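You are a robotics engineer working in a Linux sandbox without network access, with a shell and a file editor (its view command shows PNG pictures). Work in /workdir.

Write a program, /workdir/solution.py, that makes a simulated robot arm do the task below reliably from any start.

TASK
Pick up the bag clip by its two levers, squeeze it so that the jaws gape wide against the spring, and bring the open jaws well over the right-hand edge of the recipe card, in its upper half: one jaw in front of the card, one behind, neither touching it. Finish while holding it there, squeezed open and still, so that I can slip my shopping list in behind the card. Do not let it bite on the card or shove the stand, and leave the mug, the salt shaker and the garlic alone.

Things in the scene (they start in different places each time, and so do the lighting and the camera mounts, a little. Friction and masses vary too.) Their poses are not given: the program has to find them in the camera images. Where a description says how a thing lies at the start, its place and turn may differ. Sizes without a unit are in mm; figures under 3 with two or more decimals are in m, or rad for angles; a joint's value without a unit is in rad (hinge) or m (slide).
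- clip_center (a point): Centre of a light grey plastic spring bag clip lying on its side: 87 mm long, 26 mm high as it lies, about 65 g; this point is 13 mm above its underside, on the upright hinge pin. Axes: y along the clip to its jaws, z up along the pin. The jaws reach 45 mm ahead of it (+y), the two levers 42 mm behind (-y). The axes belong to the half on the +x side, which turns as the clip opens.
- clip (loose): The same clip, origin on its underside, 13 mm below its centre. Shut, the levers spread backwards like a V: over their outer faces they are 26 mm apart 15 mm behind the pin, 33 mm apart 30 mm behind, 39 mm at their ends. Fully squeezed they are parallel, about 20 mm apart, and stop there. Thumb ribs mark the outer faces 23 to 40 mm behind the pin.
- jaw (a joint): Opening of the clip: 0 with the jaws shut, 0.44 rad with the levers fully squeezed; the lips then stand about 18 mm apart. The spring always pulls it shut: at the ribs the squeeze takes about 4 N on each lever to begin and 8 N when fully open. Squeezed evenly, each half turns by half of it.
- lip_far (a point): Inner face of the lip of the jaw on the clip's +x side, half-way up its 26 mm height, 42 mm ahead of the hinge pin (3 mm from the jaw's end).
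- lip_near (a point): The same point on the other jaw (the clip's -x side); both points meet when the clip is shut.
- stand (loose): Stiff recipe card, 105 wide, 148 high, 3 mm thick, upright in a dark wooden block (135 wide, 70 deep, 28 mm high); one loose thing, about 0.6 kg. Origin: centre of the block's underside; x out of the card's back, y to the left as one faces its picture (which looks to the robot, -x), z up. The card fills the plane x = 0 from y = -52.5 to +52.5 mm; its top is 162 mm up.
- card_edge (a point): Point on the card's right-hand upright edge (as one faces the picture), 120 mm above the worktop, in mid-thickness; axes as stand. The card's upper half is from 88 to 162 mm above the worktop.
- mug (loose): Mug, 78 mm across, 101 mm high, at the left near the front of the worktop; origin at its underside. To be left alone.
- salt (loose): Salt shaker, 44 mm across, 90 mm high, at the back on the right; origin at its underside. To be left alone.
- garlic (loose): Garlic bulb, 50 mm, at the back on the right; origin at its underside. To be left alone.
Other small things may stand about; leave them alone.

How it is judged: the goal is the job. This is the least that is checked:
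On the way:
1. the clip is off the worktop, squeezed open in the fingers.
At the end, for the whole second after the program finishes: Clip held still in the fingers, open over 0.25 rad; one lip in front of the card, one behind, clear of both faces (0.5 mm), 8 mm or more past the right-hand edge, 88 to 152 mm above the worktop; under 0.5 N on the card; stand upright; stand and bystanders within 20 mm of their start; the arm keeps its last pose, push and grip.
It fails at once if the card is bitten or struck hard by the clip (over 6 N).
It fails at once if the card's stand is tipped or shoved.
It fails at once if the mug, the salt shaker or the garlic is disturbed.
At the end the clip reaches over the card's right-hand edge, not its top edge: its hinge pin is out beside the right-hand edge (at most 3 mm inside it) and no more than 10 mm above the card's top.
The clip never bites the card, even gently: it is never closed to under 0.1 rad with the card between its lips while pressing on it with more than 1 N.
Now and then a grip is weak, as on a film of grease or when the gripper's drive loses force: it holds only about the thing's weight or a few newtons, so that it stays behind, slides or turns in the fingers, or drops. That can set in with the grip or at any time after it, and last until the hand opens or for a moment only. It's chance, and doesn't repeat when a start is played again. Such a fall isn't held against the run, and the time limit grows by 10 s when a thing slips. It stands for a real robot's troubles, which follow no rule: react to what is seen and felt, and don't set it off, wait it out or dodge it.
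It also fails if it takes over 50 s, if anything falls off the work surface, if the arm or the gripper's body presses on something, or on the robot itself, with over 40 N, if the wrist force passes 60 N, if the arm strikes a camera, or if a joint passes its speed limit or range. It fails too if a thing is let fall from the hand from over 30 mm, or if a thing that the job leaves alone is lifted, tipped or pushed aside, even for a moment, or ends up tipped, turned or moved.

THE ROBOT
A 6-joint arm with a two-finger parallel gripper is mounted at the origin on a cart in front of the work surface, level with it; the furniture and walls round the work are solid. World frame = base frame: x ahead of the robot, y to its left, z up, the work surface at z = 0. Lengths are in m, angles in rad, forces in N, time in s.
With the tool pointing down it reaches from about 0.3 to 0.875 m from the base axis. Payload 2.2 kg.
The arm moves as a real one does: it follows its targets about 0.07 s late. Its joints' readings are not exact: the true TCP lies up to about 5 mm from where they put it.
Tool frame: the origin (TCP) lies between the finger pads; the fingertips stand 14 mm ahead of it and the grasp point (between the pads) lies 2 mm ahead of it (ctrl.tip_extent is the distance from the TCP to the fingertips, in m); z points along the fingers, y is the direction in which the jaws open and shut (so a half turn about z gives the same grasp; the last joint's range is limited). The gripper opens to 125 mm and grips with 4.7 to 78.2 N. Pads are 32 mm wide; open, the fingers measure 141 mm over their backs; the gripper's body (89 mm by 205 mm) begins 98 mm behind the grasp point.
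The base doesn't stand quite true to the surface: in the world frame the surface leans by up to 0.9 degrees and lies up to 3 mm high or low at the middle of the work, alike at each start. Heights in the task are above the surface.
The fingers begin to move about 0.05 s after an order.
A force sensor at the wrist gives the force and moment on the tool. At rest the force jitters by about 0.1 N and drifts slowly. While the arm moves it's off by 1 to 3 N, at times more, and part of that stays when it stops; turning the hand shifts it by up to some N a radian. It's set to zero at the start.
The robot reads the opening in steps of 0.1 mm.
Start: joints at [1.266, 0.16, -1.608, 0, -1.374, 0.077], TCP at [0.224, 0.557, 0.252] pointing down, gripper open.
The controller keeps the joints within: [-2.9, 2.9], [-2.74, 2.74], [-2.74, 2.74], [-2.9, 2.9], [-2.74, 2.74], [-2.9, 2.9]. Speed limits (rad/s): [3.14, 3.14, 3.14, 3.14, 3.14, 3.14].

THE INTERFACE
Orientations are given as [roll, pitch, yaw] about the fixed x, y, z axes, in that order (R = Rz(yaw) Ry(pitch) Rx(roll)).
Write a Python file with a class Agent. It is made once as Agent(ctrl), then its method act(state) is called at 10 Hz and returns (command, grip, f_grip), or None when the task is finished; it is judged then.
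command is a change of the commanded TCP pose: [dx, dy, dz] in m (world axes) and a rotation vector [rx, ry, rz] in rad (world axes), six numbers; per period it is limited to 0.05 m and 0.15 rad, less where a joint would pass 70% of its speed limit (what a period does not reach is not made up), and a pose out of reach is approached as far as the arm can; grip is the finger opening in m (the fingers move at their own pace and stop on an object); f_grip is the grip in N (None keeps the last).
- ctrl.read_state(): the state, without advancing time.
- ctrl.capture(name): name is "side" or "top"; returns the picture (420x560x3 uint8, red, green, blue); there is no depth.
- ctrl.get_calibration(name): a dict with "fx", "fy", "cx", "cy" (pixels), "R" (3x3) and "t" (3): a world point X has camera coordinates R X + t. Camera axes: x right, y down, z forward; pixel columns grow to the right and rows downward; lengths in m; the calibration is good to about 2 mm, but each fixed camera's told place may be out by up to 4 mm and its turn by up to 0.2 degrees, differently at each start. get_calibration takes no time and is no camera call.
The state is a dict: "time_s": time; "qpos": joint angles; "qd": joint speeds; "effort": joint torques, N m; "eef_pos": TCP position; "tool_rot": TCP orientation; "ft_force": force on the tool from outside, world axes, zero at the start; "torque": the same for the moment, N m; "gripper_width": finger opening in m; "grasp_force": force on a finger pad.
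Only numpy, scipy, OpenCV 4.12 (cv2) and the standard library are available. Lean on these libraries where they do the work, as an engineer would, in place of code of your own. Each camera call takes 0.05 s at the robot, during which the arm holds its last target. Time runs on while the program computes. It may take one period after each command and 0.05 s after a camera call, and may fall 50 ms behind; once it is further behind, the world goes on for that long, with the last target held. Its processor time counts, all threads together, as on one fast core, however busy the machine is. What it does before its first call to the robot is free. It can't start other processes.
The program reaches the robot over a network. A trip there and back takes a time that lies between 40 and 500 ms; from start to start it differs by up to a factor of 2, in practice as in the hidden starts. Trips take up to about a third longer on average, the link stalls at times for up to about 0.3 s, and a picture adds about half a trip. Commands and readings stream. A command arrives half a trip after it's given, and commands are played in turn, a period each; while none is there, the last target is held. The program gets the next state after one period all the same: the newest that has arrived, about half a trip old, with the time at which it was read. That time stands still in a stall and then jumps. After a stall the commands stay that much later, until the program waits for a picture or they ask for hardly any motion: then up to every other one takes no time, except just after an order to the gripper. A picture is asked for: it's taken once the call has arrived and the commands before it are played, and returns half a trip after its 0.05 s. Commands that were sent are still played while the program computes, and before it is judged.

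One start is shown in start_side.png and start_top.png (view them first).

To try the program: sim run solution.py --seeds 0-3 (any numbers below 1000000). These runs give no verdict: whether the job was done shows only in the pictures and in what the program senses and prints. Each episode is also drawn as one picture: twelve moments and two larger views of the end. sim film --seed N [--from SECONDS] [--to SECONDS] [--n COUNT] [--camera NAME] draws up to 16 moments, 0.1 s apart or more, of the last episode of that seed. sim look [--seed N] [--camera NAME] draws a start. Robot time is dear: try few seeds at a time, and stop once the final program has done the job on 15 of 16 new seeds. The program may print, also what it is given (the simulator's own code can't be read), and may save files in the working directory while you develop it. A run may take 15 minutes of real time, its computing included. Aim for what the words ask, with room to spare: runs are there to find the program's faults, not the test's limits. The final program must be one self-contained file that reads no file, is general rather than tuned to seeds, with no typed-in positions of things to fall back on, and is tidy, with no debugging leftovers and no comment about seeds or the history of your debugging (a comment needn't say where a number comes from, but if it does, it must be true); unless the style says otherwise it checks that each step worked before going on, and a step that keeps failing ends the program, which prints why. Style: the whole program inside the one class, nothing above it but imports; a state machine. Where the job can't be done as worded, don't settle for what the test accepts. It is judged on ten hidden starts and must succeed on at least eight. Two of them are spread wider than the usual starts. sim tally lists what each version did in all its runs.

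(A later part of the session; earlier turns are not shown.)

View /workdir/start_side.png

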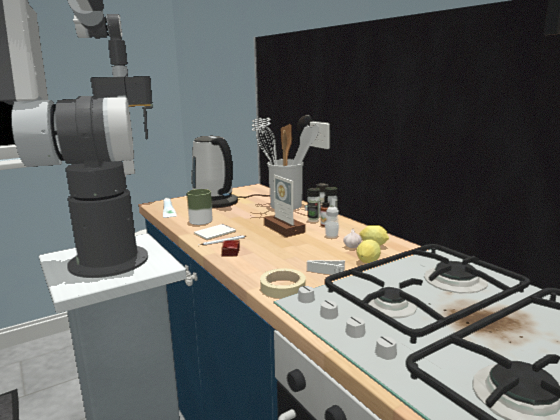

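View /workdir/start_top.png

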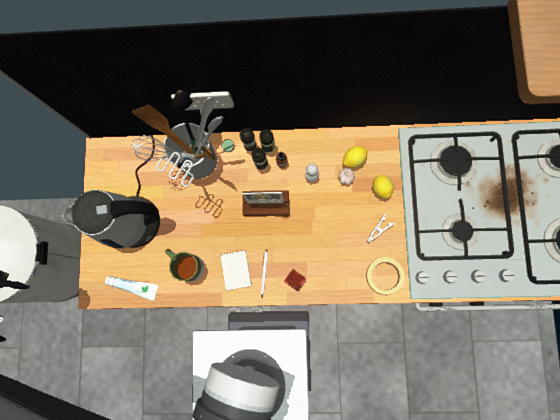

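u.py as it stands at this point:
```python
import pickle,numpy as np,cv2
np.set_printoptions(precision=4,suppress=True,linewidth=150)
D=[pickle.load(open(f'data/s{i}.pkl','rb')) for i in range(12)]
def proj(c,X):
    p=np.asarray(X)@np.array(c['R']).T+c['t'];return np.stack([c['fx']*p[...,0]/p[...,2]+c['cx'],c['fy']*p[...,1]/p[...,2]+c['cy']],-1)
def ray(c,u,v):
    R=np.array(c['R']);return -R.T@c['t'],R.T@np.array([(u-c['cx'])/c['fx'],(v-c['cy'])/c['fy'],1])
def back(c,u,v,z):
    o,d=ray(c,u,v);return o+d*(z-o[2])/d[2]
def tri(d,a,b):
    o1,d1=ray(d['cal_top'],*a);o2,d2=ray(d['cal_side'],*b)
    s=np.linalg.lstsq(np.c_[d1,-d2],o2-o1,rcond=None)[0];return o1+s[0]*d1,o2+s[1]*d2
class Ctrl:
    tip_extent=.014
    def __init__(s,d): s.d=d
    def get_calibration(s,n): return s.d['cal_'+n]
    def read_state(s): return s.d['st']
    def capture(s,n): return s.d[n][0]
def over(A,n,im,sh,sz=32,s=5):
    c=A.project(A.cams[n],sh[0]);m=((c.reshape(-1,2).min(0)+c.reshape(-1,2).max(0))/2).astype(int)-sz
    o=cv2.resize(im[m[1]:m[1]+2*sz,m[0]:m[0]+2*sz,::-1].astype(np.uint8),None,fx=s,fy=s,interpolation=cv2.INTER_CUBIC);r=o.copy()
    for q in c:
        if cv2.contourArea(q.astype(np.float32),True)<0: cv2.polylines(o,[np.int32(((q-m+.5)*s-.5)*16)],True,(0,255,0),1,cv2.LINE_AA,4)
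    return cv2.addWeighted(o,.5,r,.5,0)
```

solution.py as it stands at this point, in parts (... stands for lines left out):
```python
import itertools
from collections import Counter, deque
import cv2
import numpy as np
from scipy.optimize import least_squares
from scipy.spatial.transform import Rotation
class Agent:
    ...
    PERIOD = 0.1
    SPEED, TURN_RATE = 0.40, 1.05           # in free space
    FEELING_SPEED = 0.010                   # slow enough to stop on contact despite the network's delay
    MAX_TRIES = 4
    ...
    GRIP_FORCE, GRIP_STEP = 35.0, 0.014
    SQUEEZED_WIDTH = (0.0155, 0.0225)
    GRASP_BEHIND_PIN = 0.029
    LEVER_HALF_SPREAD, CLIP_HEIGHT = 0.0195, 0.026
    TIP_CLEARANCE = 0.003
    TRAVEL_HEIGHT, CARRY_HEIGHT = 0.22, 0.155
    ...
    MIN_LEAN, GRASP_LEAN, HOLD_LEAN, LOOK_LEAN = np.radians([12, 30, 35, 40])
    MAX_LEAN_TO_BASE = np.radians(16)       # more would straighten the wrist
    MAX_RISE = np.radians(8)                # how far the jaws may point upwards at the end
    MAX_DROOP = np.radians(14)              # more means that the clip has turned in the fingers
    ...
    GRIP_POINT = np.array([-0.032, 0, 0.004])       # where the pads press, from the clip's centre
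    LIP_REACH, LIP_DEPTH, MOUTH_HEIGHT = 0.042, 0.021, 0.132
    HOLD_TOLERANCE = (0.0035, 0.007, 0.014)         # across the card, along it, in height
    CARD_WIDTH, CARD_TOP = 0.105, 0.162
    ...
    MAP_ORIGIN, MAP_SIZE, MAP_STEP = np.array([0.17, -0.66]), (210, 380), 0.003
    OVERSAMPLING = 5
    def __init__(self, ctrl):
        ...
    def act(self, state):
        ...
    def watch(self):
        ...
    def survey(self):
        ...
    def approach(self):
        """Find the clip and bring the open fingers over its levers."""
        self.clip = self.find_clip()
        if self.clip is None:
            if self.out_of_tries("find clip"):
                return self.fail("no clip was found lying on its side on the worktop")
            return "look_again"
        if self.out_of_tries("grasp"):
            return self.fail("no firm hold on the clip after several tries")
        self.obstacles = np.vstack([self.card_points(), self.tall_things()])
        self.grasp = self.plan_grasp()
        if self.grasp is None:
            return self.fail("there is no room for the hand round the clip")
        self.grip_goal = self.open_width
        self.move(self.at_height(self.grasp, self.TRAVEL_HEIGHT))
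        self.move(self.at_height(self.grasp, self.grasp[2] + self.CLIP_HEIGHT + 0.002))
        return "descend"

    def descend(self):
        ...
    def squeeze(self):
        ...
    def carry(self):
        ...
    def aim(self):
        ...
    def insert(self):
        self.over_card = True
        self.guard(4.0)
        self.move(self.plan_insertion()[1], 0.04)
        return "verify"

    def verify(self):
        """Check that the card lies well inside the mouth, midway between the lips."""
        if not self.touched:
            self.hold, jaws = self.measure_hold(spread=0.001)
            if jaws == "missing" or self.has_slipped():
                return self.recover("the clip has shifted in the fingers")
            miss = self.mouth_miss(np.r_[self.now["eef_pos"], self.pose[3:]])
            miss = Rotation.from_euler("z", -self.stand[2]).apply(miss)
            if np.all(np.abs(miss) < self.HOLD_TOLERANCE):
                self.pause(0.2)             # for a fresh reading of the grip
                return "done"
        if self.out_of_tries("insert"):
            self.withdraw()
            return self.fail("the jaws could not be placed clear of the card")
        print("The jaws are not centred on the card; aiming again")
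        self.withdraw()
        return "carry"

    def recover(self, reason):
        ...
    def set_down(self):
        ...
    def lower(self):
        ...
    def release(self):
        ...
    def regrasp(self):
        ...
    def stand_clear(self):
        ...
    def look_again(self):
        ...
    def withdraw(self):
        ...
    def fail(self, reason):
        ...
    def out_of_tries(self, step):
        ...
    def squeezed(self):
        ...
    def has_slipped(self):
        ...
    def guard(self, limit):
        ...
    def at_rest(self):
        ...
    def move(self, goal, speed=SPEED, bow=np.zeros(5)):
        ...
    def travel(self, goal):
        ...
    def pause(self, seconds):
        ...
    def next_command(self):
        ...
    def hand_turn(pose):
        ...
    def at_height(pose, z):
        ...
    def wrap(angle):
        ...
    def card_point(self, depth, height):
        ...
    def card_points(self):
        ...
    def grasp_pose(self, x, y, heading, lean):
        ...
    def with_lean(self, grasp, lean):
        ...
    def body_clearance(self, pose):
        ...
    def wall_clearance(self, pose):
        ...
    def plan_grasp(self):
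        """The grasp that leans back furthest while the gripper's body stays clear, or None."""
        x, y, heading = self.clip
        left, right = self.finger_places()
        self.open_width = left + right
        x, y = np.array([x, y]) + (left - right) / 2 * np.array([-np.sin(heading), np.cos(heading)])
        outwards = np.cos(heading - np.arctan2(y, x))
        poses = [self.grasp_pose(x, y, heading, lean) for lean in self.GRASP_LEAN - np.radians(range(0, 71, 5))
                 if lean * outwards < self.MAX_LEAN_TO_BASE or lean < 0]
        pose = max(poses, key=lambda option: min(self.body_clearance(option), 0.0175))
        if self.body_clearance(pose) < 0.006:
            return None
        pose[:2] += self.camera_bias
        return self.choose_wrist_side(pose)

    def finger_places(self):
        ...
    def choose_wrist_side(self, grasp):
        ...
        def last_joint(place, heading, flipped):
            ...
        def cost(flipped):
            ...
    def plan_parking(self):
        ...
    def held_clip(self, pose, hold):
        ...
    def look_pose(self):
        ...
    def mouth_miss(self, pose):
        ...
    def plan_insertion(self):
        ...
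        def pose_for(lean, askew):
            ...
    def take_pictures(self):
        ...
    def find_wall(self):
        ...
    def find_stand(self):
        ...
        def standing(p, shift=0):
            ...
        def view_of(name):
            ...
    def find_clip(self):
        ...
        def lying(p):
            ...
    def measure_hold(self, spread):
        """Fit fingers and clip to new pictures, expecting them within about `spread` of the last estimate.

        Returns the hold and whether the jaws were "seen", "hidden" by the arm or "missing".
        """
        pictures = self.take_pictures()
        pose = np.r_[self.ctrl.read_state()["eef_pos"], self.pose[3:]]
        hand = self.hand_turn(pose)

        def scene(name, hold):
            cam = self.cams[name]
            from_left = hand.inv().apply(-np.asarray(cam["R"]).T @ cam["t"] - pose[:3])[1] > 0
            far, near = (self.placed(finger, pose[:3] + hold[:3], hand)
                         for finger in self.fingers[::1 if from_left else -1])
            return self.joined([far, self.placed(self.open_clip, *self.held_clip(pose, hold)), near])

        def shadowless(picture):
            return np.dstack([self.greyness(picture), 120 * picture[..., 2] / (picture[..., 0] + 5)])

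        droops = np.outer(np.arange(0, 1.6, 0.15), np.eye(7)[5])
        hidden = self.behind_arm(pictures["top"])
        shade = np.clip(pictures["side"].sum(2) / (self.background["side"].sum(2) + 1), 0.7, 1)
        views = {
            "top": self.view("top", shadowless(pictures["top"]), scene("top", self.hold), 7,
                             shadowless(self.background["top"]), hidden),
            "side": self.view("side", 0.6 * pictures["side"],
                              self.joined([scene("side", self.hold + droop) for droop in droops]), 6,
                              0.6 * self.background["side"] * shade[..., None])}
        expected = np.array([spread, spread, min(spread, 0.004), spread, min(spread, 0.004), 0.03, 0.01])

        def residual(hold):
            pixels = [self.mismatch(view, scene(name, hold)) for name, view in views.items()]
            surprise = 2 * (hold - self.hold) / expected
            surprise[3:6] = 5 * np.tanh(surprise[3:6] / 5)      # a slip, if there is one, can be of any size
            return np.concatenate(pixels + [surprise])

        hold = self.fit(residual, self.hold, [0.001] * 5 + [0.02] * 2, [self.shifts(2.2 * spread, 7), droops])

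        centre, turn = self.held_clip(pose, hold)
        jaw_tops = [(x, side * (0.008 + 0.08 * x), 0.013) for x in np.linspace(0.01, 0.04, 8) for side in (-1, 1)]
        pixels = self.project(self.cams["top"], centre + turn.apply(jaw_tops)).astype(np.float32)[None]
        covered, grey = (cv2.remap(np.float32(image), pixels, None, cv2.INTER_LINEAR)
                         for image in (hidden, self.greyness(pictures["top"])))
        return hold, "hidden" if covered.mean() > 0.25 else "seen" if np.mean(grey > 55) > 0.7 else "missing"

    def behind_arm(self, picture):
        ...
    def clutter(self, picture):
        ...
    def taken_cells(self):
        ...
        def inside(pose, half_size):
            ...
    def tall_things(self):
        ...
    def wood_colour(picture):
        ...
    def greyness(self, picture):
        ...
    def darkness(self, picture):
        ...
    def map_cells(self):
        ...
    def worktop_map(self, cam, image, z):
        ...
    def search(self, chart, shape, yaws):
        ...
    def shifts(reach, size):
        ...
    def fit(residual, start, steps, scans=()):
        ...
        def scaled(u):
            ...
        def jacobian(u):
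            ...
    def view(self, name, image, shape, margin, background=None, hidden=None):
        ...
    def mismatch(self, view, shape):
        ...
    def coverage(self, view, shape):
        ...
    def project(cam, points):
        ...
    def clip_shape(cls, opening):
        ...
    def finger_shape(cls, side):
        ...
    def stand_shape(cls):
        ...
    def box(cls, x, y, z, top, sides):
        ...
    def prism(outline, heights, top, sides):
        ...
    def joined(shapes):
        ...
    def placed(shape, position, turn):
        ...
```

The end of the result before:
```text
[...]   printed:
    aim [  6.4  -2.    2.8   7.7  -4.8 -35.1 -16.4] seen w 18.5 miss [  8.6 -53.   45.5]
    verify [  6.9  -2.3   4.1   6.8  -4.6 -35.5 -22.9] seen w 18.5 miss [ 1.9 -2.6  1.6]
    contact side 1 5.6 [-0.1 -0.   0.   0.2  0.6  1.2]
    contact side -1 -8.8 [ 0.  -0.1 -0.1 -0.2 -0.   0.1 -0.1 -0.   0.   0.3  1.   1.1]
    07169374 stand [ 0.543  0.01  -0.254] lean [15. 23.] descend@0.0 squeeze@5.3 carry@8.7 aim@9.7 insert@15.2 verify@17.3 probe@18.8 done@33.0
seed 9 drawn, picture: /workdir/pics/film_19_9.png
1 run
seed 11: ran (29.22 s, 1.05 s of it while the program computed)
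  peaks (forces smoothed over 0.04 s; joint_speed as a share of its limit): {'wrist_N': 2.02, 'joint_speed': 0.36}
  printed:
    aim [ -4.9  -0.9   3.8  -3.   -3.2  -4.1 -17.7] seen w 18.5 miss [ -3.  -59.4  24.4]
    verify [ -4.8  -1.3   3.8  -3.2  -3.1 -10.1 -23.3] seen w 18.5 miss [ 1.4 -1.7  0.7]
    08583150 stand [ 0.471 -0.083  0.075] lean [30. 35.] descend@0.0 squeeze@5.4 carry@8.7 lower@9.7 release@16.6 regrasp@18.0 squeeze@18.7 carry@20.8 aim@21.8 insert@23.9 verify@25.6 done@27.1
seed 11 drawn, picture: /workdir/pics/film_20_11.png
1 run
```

```bash
cd /workdir; cat > r.py <<'E'
from u import *
import sys
from solution import Agent
from scipy.spatial.transform import Rotation as R
A=Agent(Ctrl(D[0]));rows=[]
for t in sys.argv[1:]:
    e=pickle.load(open(f'data/r_{t}.pkl','rb'));A.cams=e['cams'];r=[]
    for k,(pose,g,h0,h,p) in enumerate(e['shots'][-2:]):
        A.grasp=g;sh=A.placed(A.open_clip,*A.held_clip(pose,h))
        for n in('top','side'):
            r.append(over(A,n,p[n],sh,32,5))
            if k:r.append(over(A,n,p[n],(sh[0].mean((0,1),keepdims=True).repeat(4,1),),32,5))
    rows.append(np.hstack(r))
cv2.imwrite('m.png',np.vstack(rows))
E
python3 r.py 08202565 06920865 07169374 08583150
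```

View /workdir/m.png

View /workdir/pics/film_18_2.png

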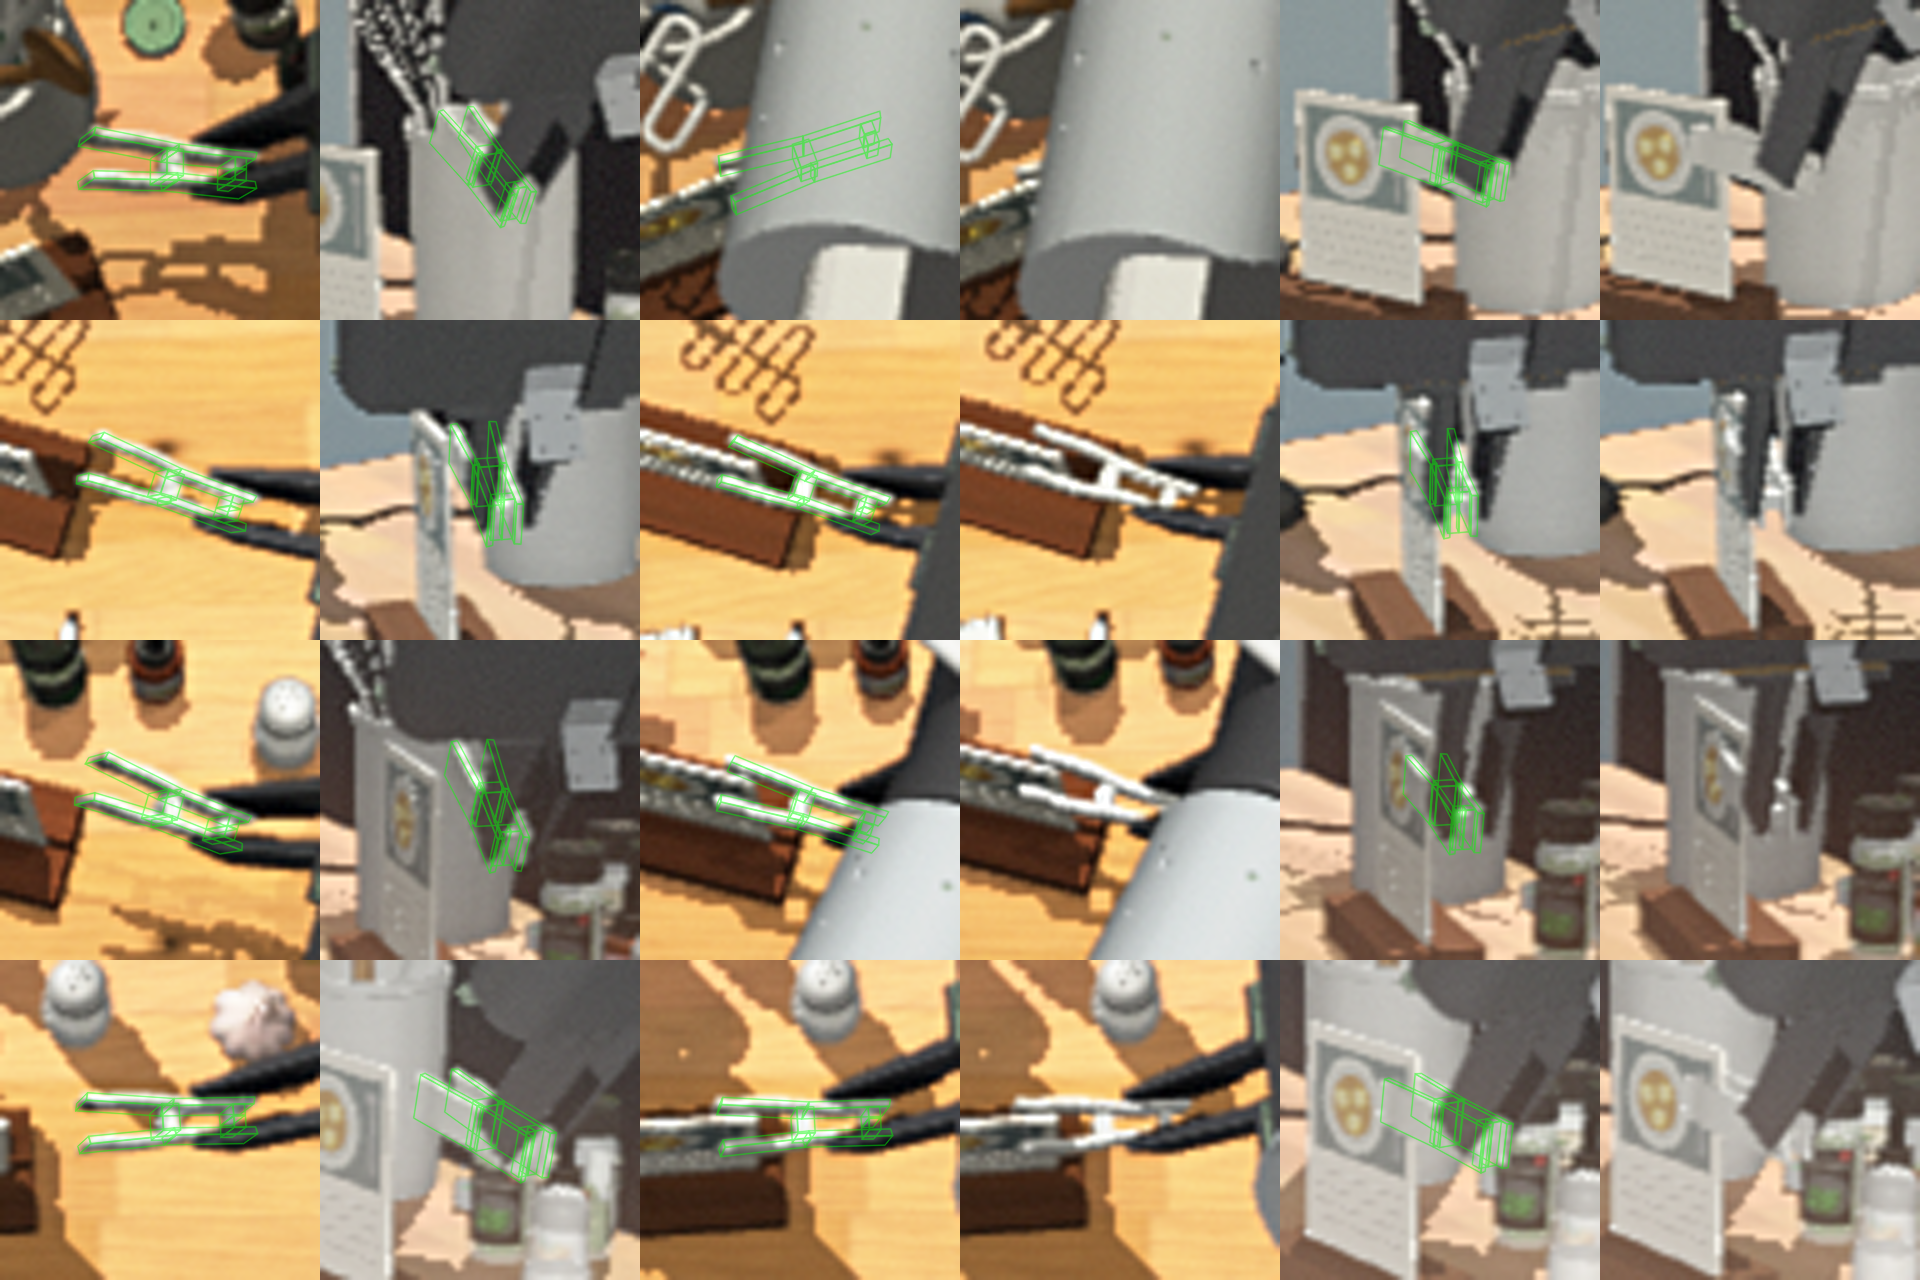

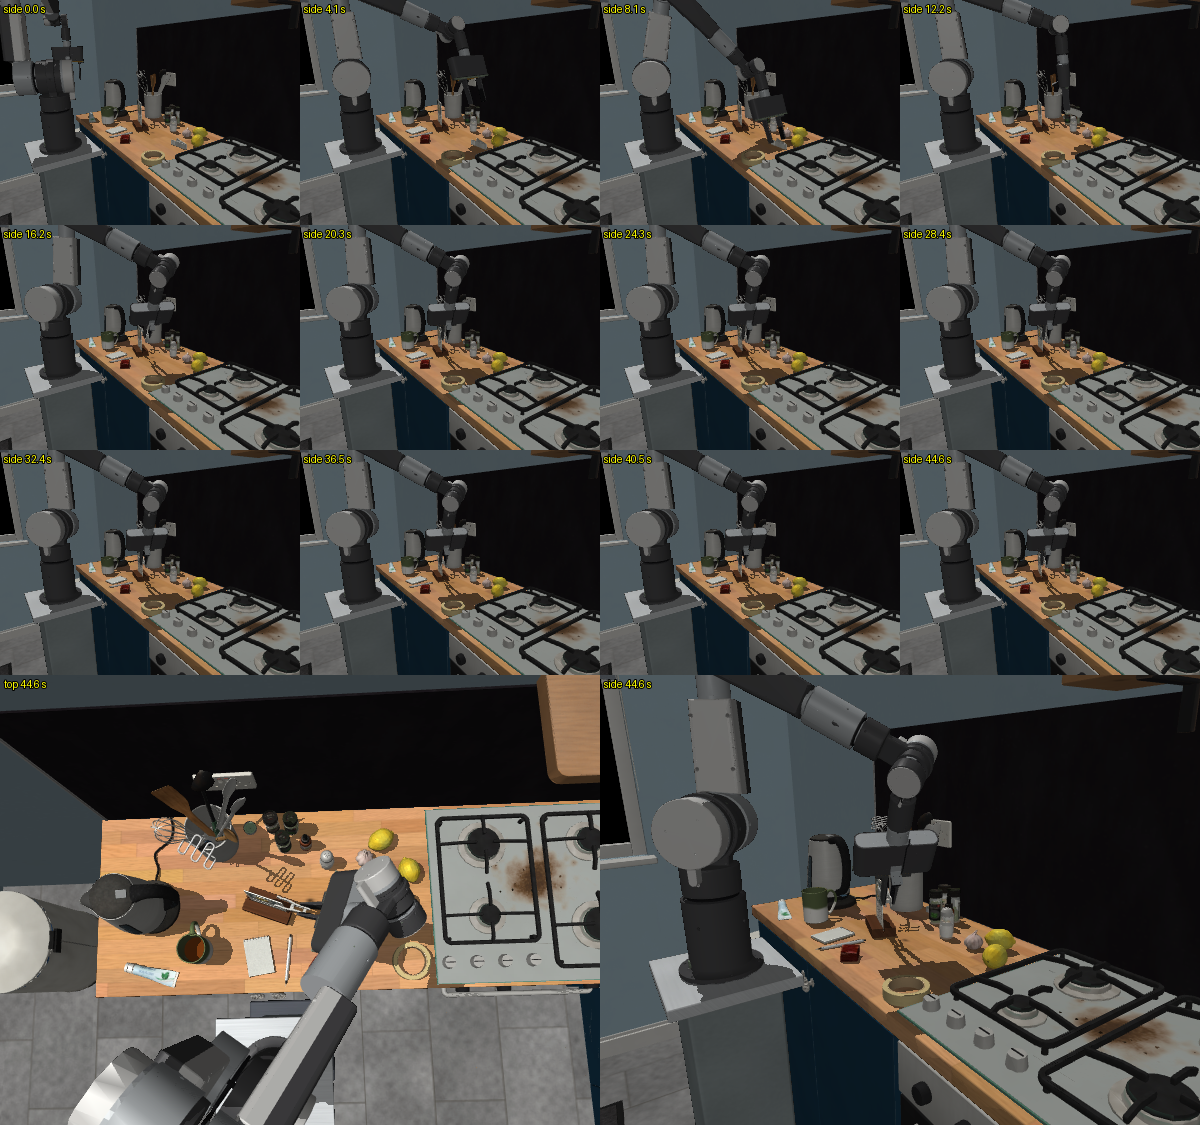

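```bash
cd /workdir; python3 - <<'E'
s=open('solution.py').read()
def rep(a,b):
    global s
    assert s.count(a)==1,a
    s=s.replace(a,b)
rep('''        self.move(self.plan_insertion()[1], 0.04)
''','''        tracking_error = np.r_[self.now["eef_pos"] - self.pose[:3], 0, 0]
        self.move(self.plan_insertion()[1] - tracking_error, 0.04)
''')
rep("0.03, 0.01])","0.03, 0.025])")
rep('''            miss = Rotation.from_euler("z", -self.stand[2]).apply(miss)
            if np.all(np.abs(miss) < self.HOLD_TOLERANCE):
''','''            error = np.max(np.abs(Rotation.from_euler("z", -self.stand[2]).apply(miss)) / self.HOLD_TOLERANCE)
            if 0.5 < error < 1.5 and self.tries["trim"] < 2:
                self.tries["trim"] += 1
                self.move(self.pose - np.r_[miss, 0, 0], 0.02)
                self.pause(0.3)
                return "verify"
            if error < 1:
''')
rep("self.move(self.at_height(self.grasp, self.TRAVEL_HEIGHT))","self.move(self.at_height(self.grasp, self.TRAVEL_HEIGHT), bow=np.array([0, 0, 0, 0, -self.grasp[4] / 4]))")
rep("if lean * outwards < self.MAX_LEAN_TO_BASE or lean < 0]","if lean * outwards < self.MAX_LEAN_TO_BASE * (1 if lean > 0 else 1.6)]")
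open('solution.py','w').write(s)
E
python3 j.py | cut -c1-100; cat solution.py dbg_tail.py > dbg.py; sim run dbg.py --seeds 20-27 | grep -v -e drawn -e printed
```

```text
[[  2.88   5.    13.     2.07   2.43   0.7    1.     0.32  -0.28   0.02   0.     0.35 196.79  82.   
 [  2.42   5.    14.     2.07   2.31   0.67   1.     0.44  -0.18   0.02   0.32   0.35  97.32  79.   
 [  2.39   5.    16.     2.16   2.38   0.75   1.     0.41  -0.13   0.02   0.54   0.35 213.83  75.   
 [  2.38   5.    11.     2.57   2.46   0.8    1.     0.35  -0.17   0.02   0.47   0.35  48.02  69.   
[[  1.44   5.    79.     2.6    2.21   1.06   1.     0.41  -0.11   0.02  -2.24   0.52 122.19  18.   
 [  1.68   5.    11.     2.6    2.38   0.77   1.     0.33  -0.36   0.02   0.1    0.35  12.29  84.   
 [  1.37   5.    50.     2.58   2.29   0.85   1.     0.46  -0.38   0.02  -1.81   0.52  45.12  93.   
 [  1.25   5.    47.     2.58   2.25   0.69   1.     0.46  -0.36   0.02  -1.45   0.35  48.88  88.   
[[  1.36   0.    17.     2.11   2.75   0.77   0.     0.31  -0.13   0.02  -0.55   0.26 183.16  96.   
 [  1.89   5.    10.     2.09   2.71   0.74   1.     0.32  -0.12   0.02  -0.25   0.26  47.57  79.   
 [  1.56   5.    77.     1.77   2.69   0.77   1.     0.34  -0.07   0.02  -0.69   0.26 147.23 102.   
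 [  1.41   5.    67.     2.08   2.68   0.8    1.     0.33  -0.13   0.02  -1.13   0.35 172.63  93.   
[[  1.13   0.    16.     2.17   2.58   0.42   0.     0.43  -0.14   0.02  -3.33  -0.44 141.42 113.   
 [  0.88   0.    14.     1.33   2.4    0.44   0.     0.51  -0.18   0.02  -3.85  -0.44   9.56  87.   
 [  1.13   5.    50.     1.78   2.31   0.55   0.     0.51  -0.07   0.02  -2.78  -0.44  47.78  68.   
 [  1.31   0.   109.     2.21   2.26   0.59   0.     0.51  -0.11   0.02  -0.25   0.26 189.6   23.   
[[  0.91   0.   133.     1.91   2.16   0.86   1.     0.49  -0.15   0.02  -1.53   0.35  -5.75  74.   
 [  1.06   0.   126.     2.04   2.08   1.07   1.     0.58  -0.2    0.02  -3.38   0.09   8.11  74.   
 [  1.25   0.   126.     1.61   2.08   1.26   1.     0.56  -0.17   0.02  -3.8    0.26   8.23  33.   
 [  1.85   0.    15.     2.2    2.57   0.85   0.     0.32  -0.1    0.02   0.61   0.35   8.35  80.   
0.02231237322515213
seed 20: ran (22.49 s, 1.18 s of it while the program computed)
  peaks (forces smoothed over 0.04 s; joint_speed as a share of its limit): {'wrist_N': 9.69, 'joint_speed': 0.43}
    aim [  0.7  -7.6   3.9  -1.1   2.6 -28.6  18.9] seen w 18.5 miss [  4.5 -70.4  50.1]
    verify [ -0.4  -8.3   3.4  -5.3   2.6 -34.5  19.3] seen w 18.5 miss [ 0.4 -5.8 -0.3]
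    verify [ -0.2  -8.8   3.3  -5.9   2.5 -34.1  23.3] seen w 18.5 miss [ 0.2 -0.5 -0.3]
    09483698 stand [ 0.324  0.203 -0.478] lean [15. 23.] descend@0.0 squeeze@5.3 carry@8.6 aim@9.7 insert@14.8 verify@16.8 done@20.2
seed 21: ran (28.7 s, 1.31 s of it while the program computed)
  peaks (forces smoothed over 0.04 s; joint_speed as a share of its limit): {'wrist_N': 4.72, 'joint_speed': 0.39}
    aim [   4.     5.3    3.5    6.9   -2.3   -7.  -124.1] seen w 19.3 miss [ 12.4 -44.3  25.7]
    verify [   4.6    5.3    4.5    6.5   -2.3   10.2 -126.7] seen w 19.3 miss [ 0.7 -2.2 -0.2]
    10512794 stand [ 0.507  0.005 -0.024] lean [30. 35.] descend@0.0 squeeze@5.9 carry@9.2 lower@10.2 release@16.4 regrasp@17.8 squeeze@18.5 carry@19.8 aim@20.8 insert@22.9 verify@24.9 done@26.4
seed 22: ran (28.67 s, 0.88 s of it while the program computed)
  peaks (forces smoothed over 0.04 s; joint_speed as a share of its limit): {'wrist_N': 5.31, 'joint_speed': 0.34}
    aim [ -0.   -4.3   6.1  -0.   -4.2   0.8 -14.9] seen w 18.4 miss [  2.4 -60.2  26.2]
    verify [  0.4  -3.8   6.2  -0.1  -3.7  -3.5 -17.9] seen w 18.4 miss [ 0.7 -1.6  0.7]
    08775992 stand [ 0.457  0.005 -0.07 ] lean [30. 35.] descend@0.0 squeeze@5.8 carry@9.2 lower@10.2 release@16.2 regrasp@17.6 squeeze@18.4 carry@19.9 aim@20.9 insert@23.1 verify@24.9 done@26.4
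seed 23: stopped at 0.37 s: the program stopped with an error, or used up its computing time (0.37 s)
  peaks (forces smoothed over 0.04 s; joint_speed as a share of its limit): {'wrist_N': 0.14, 'joint_speed': 0.0}
    Traceback (most recent call last):
      File "/workdir/dbg.py", line 806, in act
        print(tag,'stand',s.stand.round(3),'lean',np.degrees([s.grasp[4],s.pose[4]]).round(),' '.join('%s@%.1f'%x for x in s.seq))
                                                              ~~~~~~~^^^
    TypeError: 'NoneType' object is not subscriptable
    Giving up: there is no room for the hand round the clip
seed 24: ran (25.07 s, 0.97 s of it while the program computed)
  peaks (forces smoothed over 0.04 s; joint_speed as a share of its limit): {'wrist_N': 2.33, 'joint_speed': 0.31}
    aim [ -3.7   3.1   5.1   6.2  -2.2  -0.2 -23. ] seen w 18.5 miss [ -0.8 -46.3  28.1]
    verify [ -3.6   3.    5.3   6.4  -2.1   2.7 -21.5] seen w 18.5 miss [ 0.  -1.5  0.2]
    06785091 stand [ 0.531 -0.04   0.174] lean [30. 35.] descend@0.0 squeeze@4.6 carry@8.0 lower@9.0 release@13.0 regrasp@14.4 squeeze@15.1 carry@16.6 aim@17.6 insert@19.7 verify@21.4 done@22.9
seed 25: ran (15.08 s, 0.41 s of it while the program computed)
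  peaks (forces smoothed over 0.04 s; joint_speed as a share of its limit): {'wrist_N': 2.54, 'joint_speed': 0.37}
    Giving up: there is no free place in which to take a better hold of the clip
    10863873 stand [ 0.505 -0.176 -0.102] lean [-10. -10.] descend@0.0 squeeze@4.8 carry@8.1 lower@9.1 release@11.6 regrasp@13.0 failed@13.7
seed 26: ran (20.16 s, 0.9 s of it while the program computed)
  peaks (forces smoothed over 0.04 s; joint_speed as a share of its limit): {'wrist_N': 2.31, 'joint_speed': 0.41}
    aim [ -3.5   2.1   3.9  -0.4  -2.5  17.1 -20.3] seen w 18.4 miss [ -1.2 -58.3  41.2]
    verify [ -1.9   2.1   4.    0.3  -2.6  12.  -15.8] seen w 18.4 miss [ 1.4 -1.5  0.1]
    08540921 stand [ 0.465 -0.051  0.169] lean [15. 23.] descend@0.0 squeeze@4.8 carry@8.1 aim@9.1 insert@14.2 verify@16.4 done@17.9
seed 27: ran (19.68 s, 1.18 s of it while the program computed)
  peaks (forces smoothed over 0.04 s; joint_speed as a share of its limit): {'wrist_N': 2.33, 'joint_speed': 0.46}
    aim [  3.2  -0.8   3.7  -4.3  -6.6 -35.4  12.3] seen w 18.5 miss [  3.9 -63.2  38.2]
    verify [  3.   -1.4   4.7  -5.2  -5.3 -33.4  -2. ] seen w 18.5 miss [ 0.9 -2.7  1.9]
    11271692 stand [ 0.515 -0.134 -0.139] lean [15. 23.] descend@0.0 squeeze@4.7 carry@8.0 aim@9.0 insert@13.7 verify@15.9 done@17.4
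8 run
```

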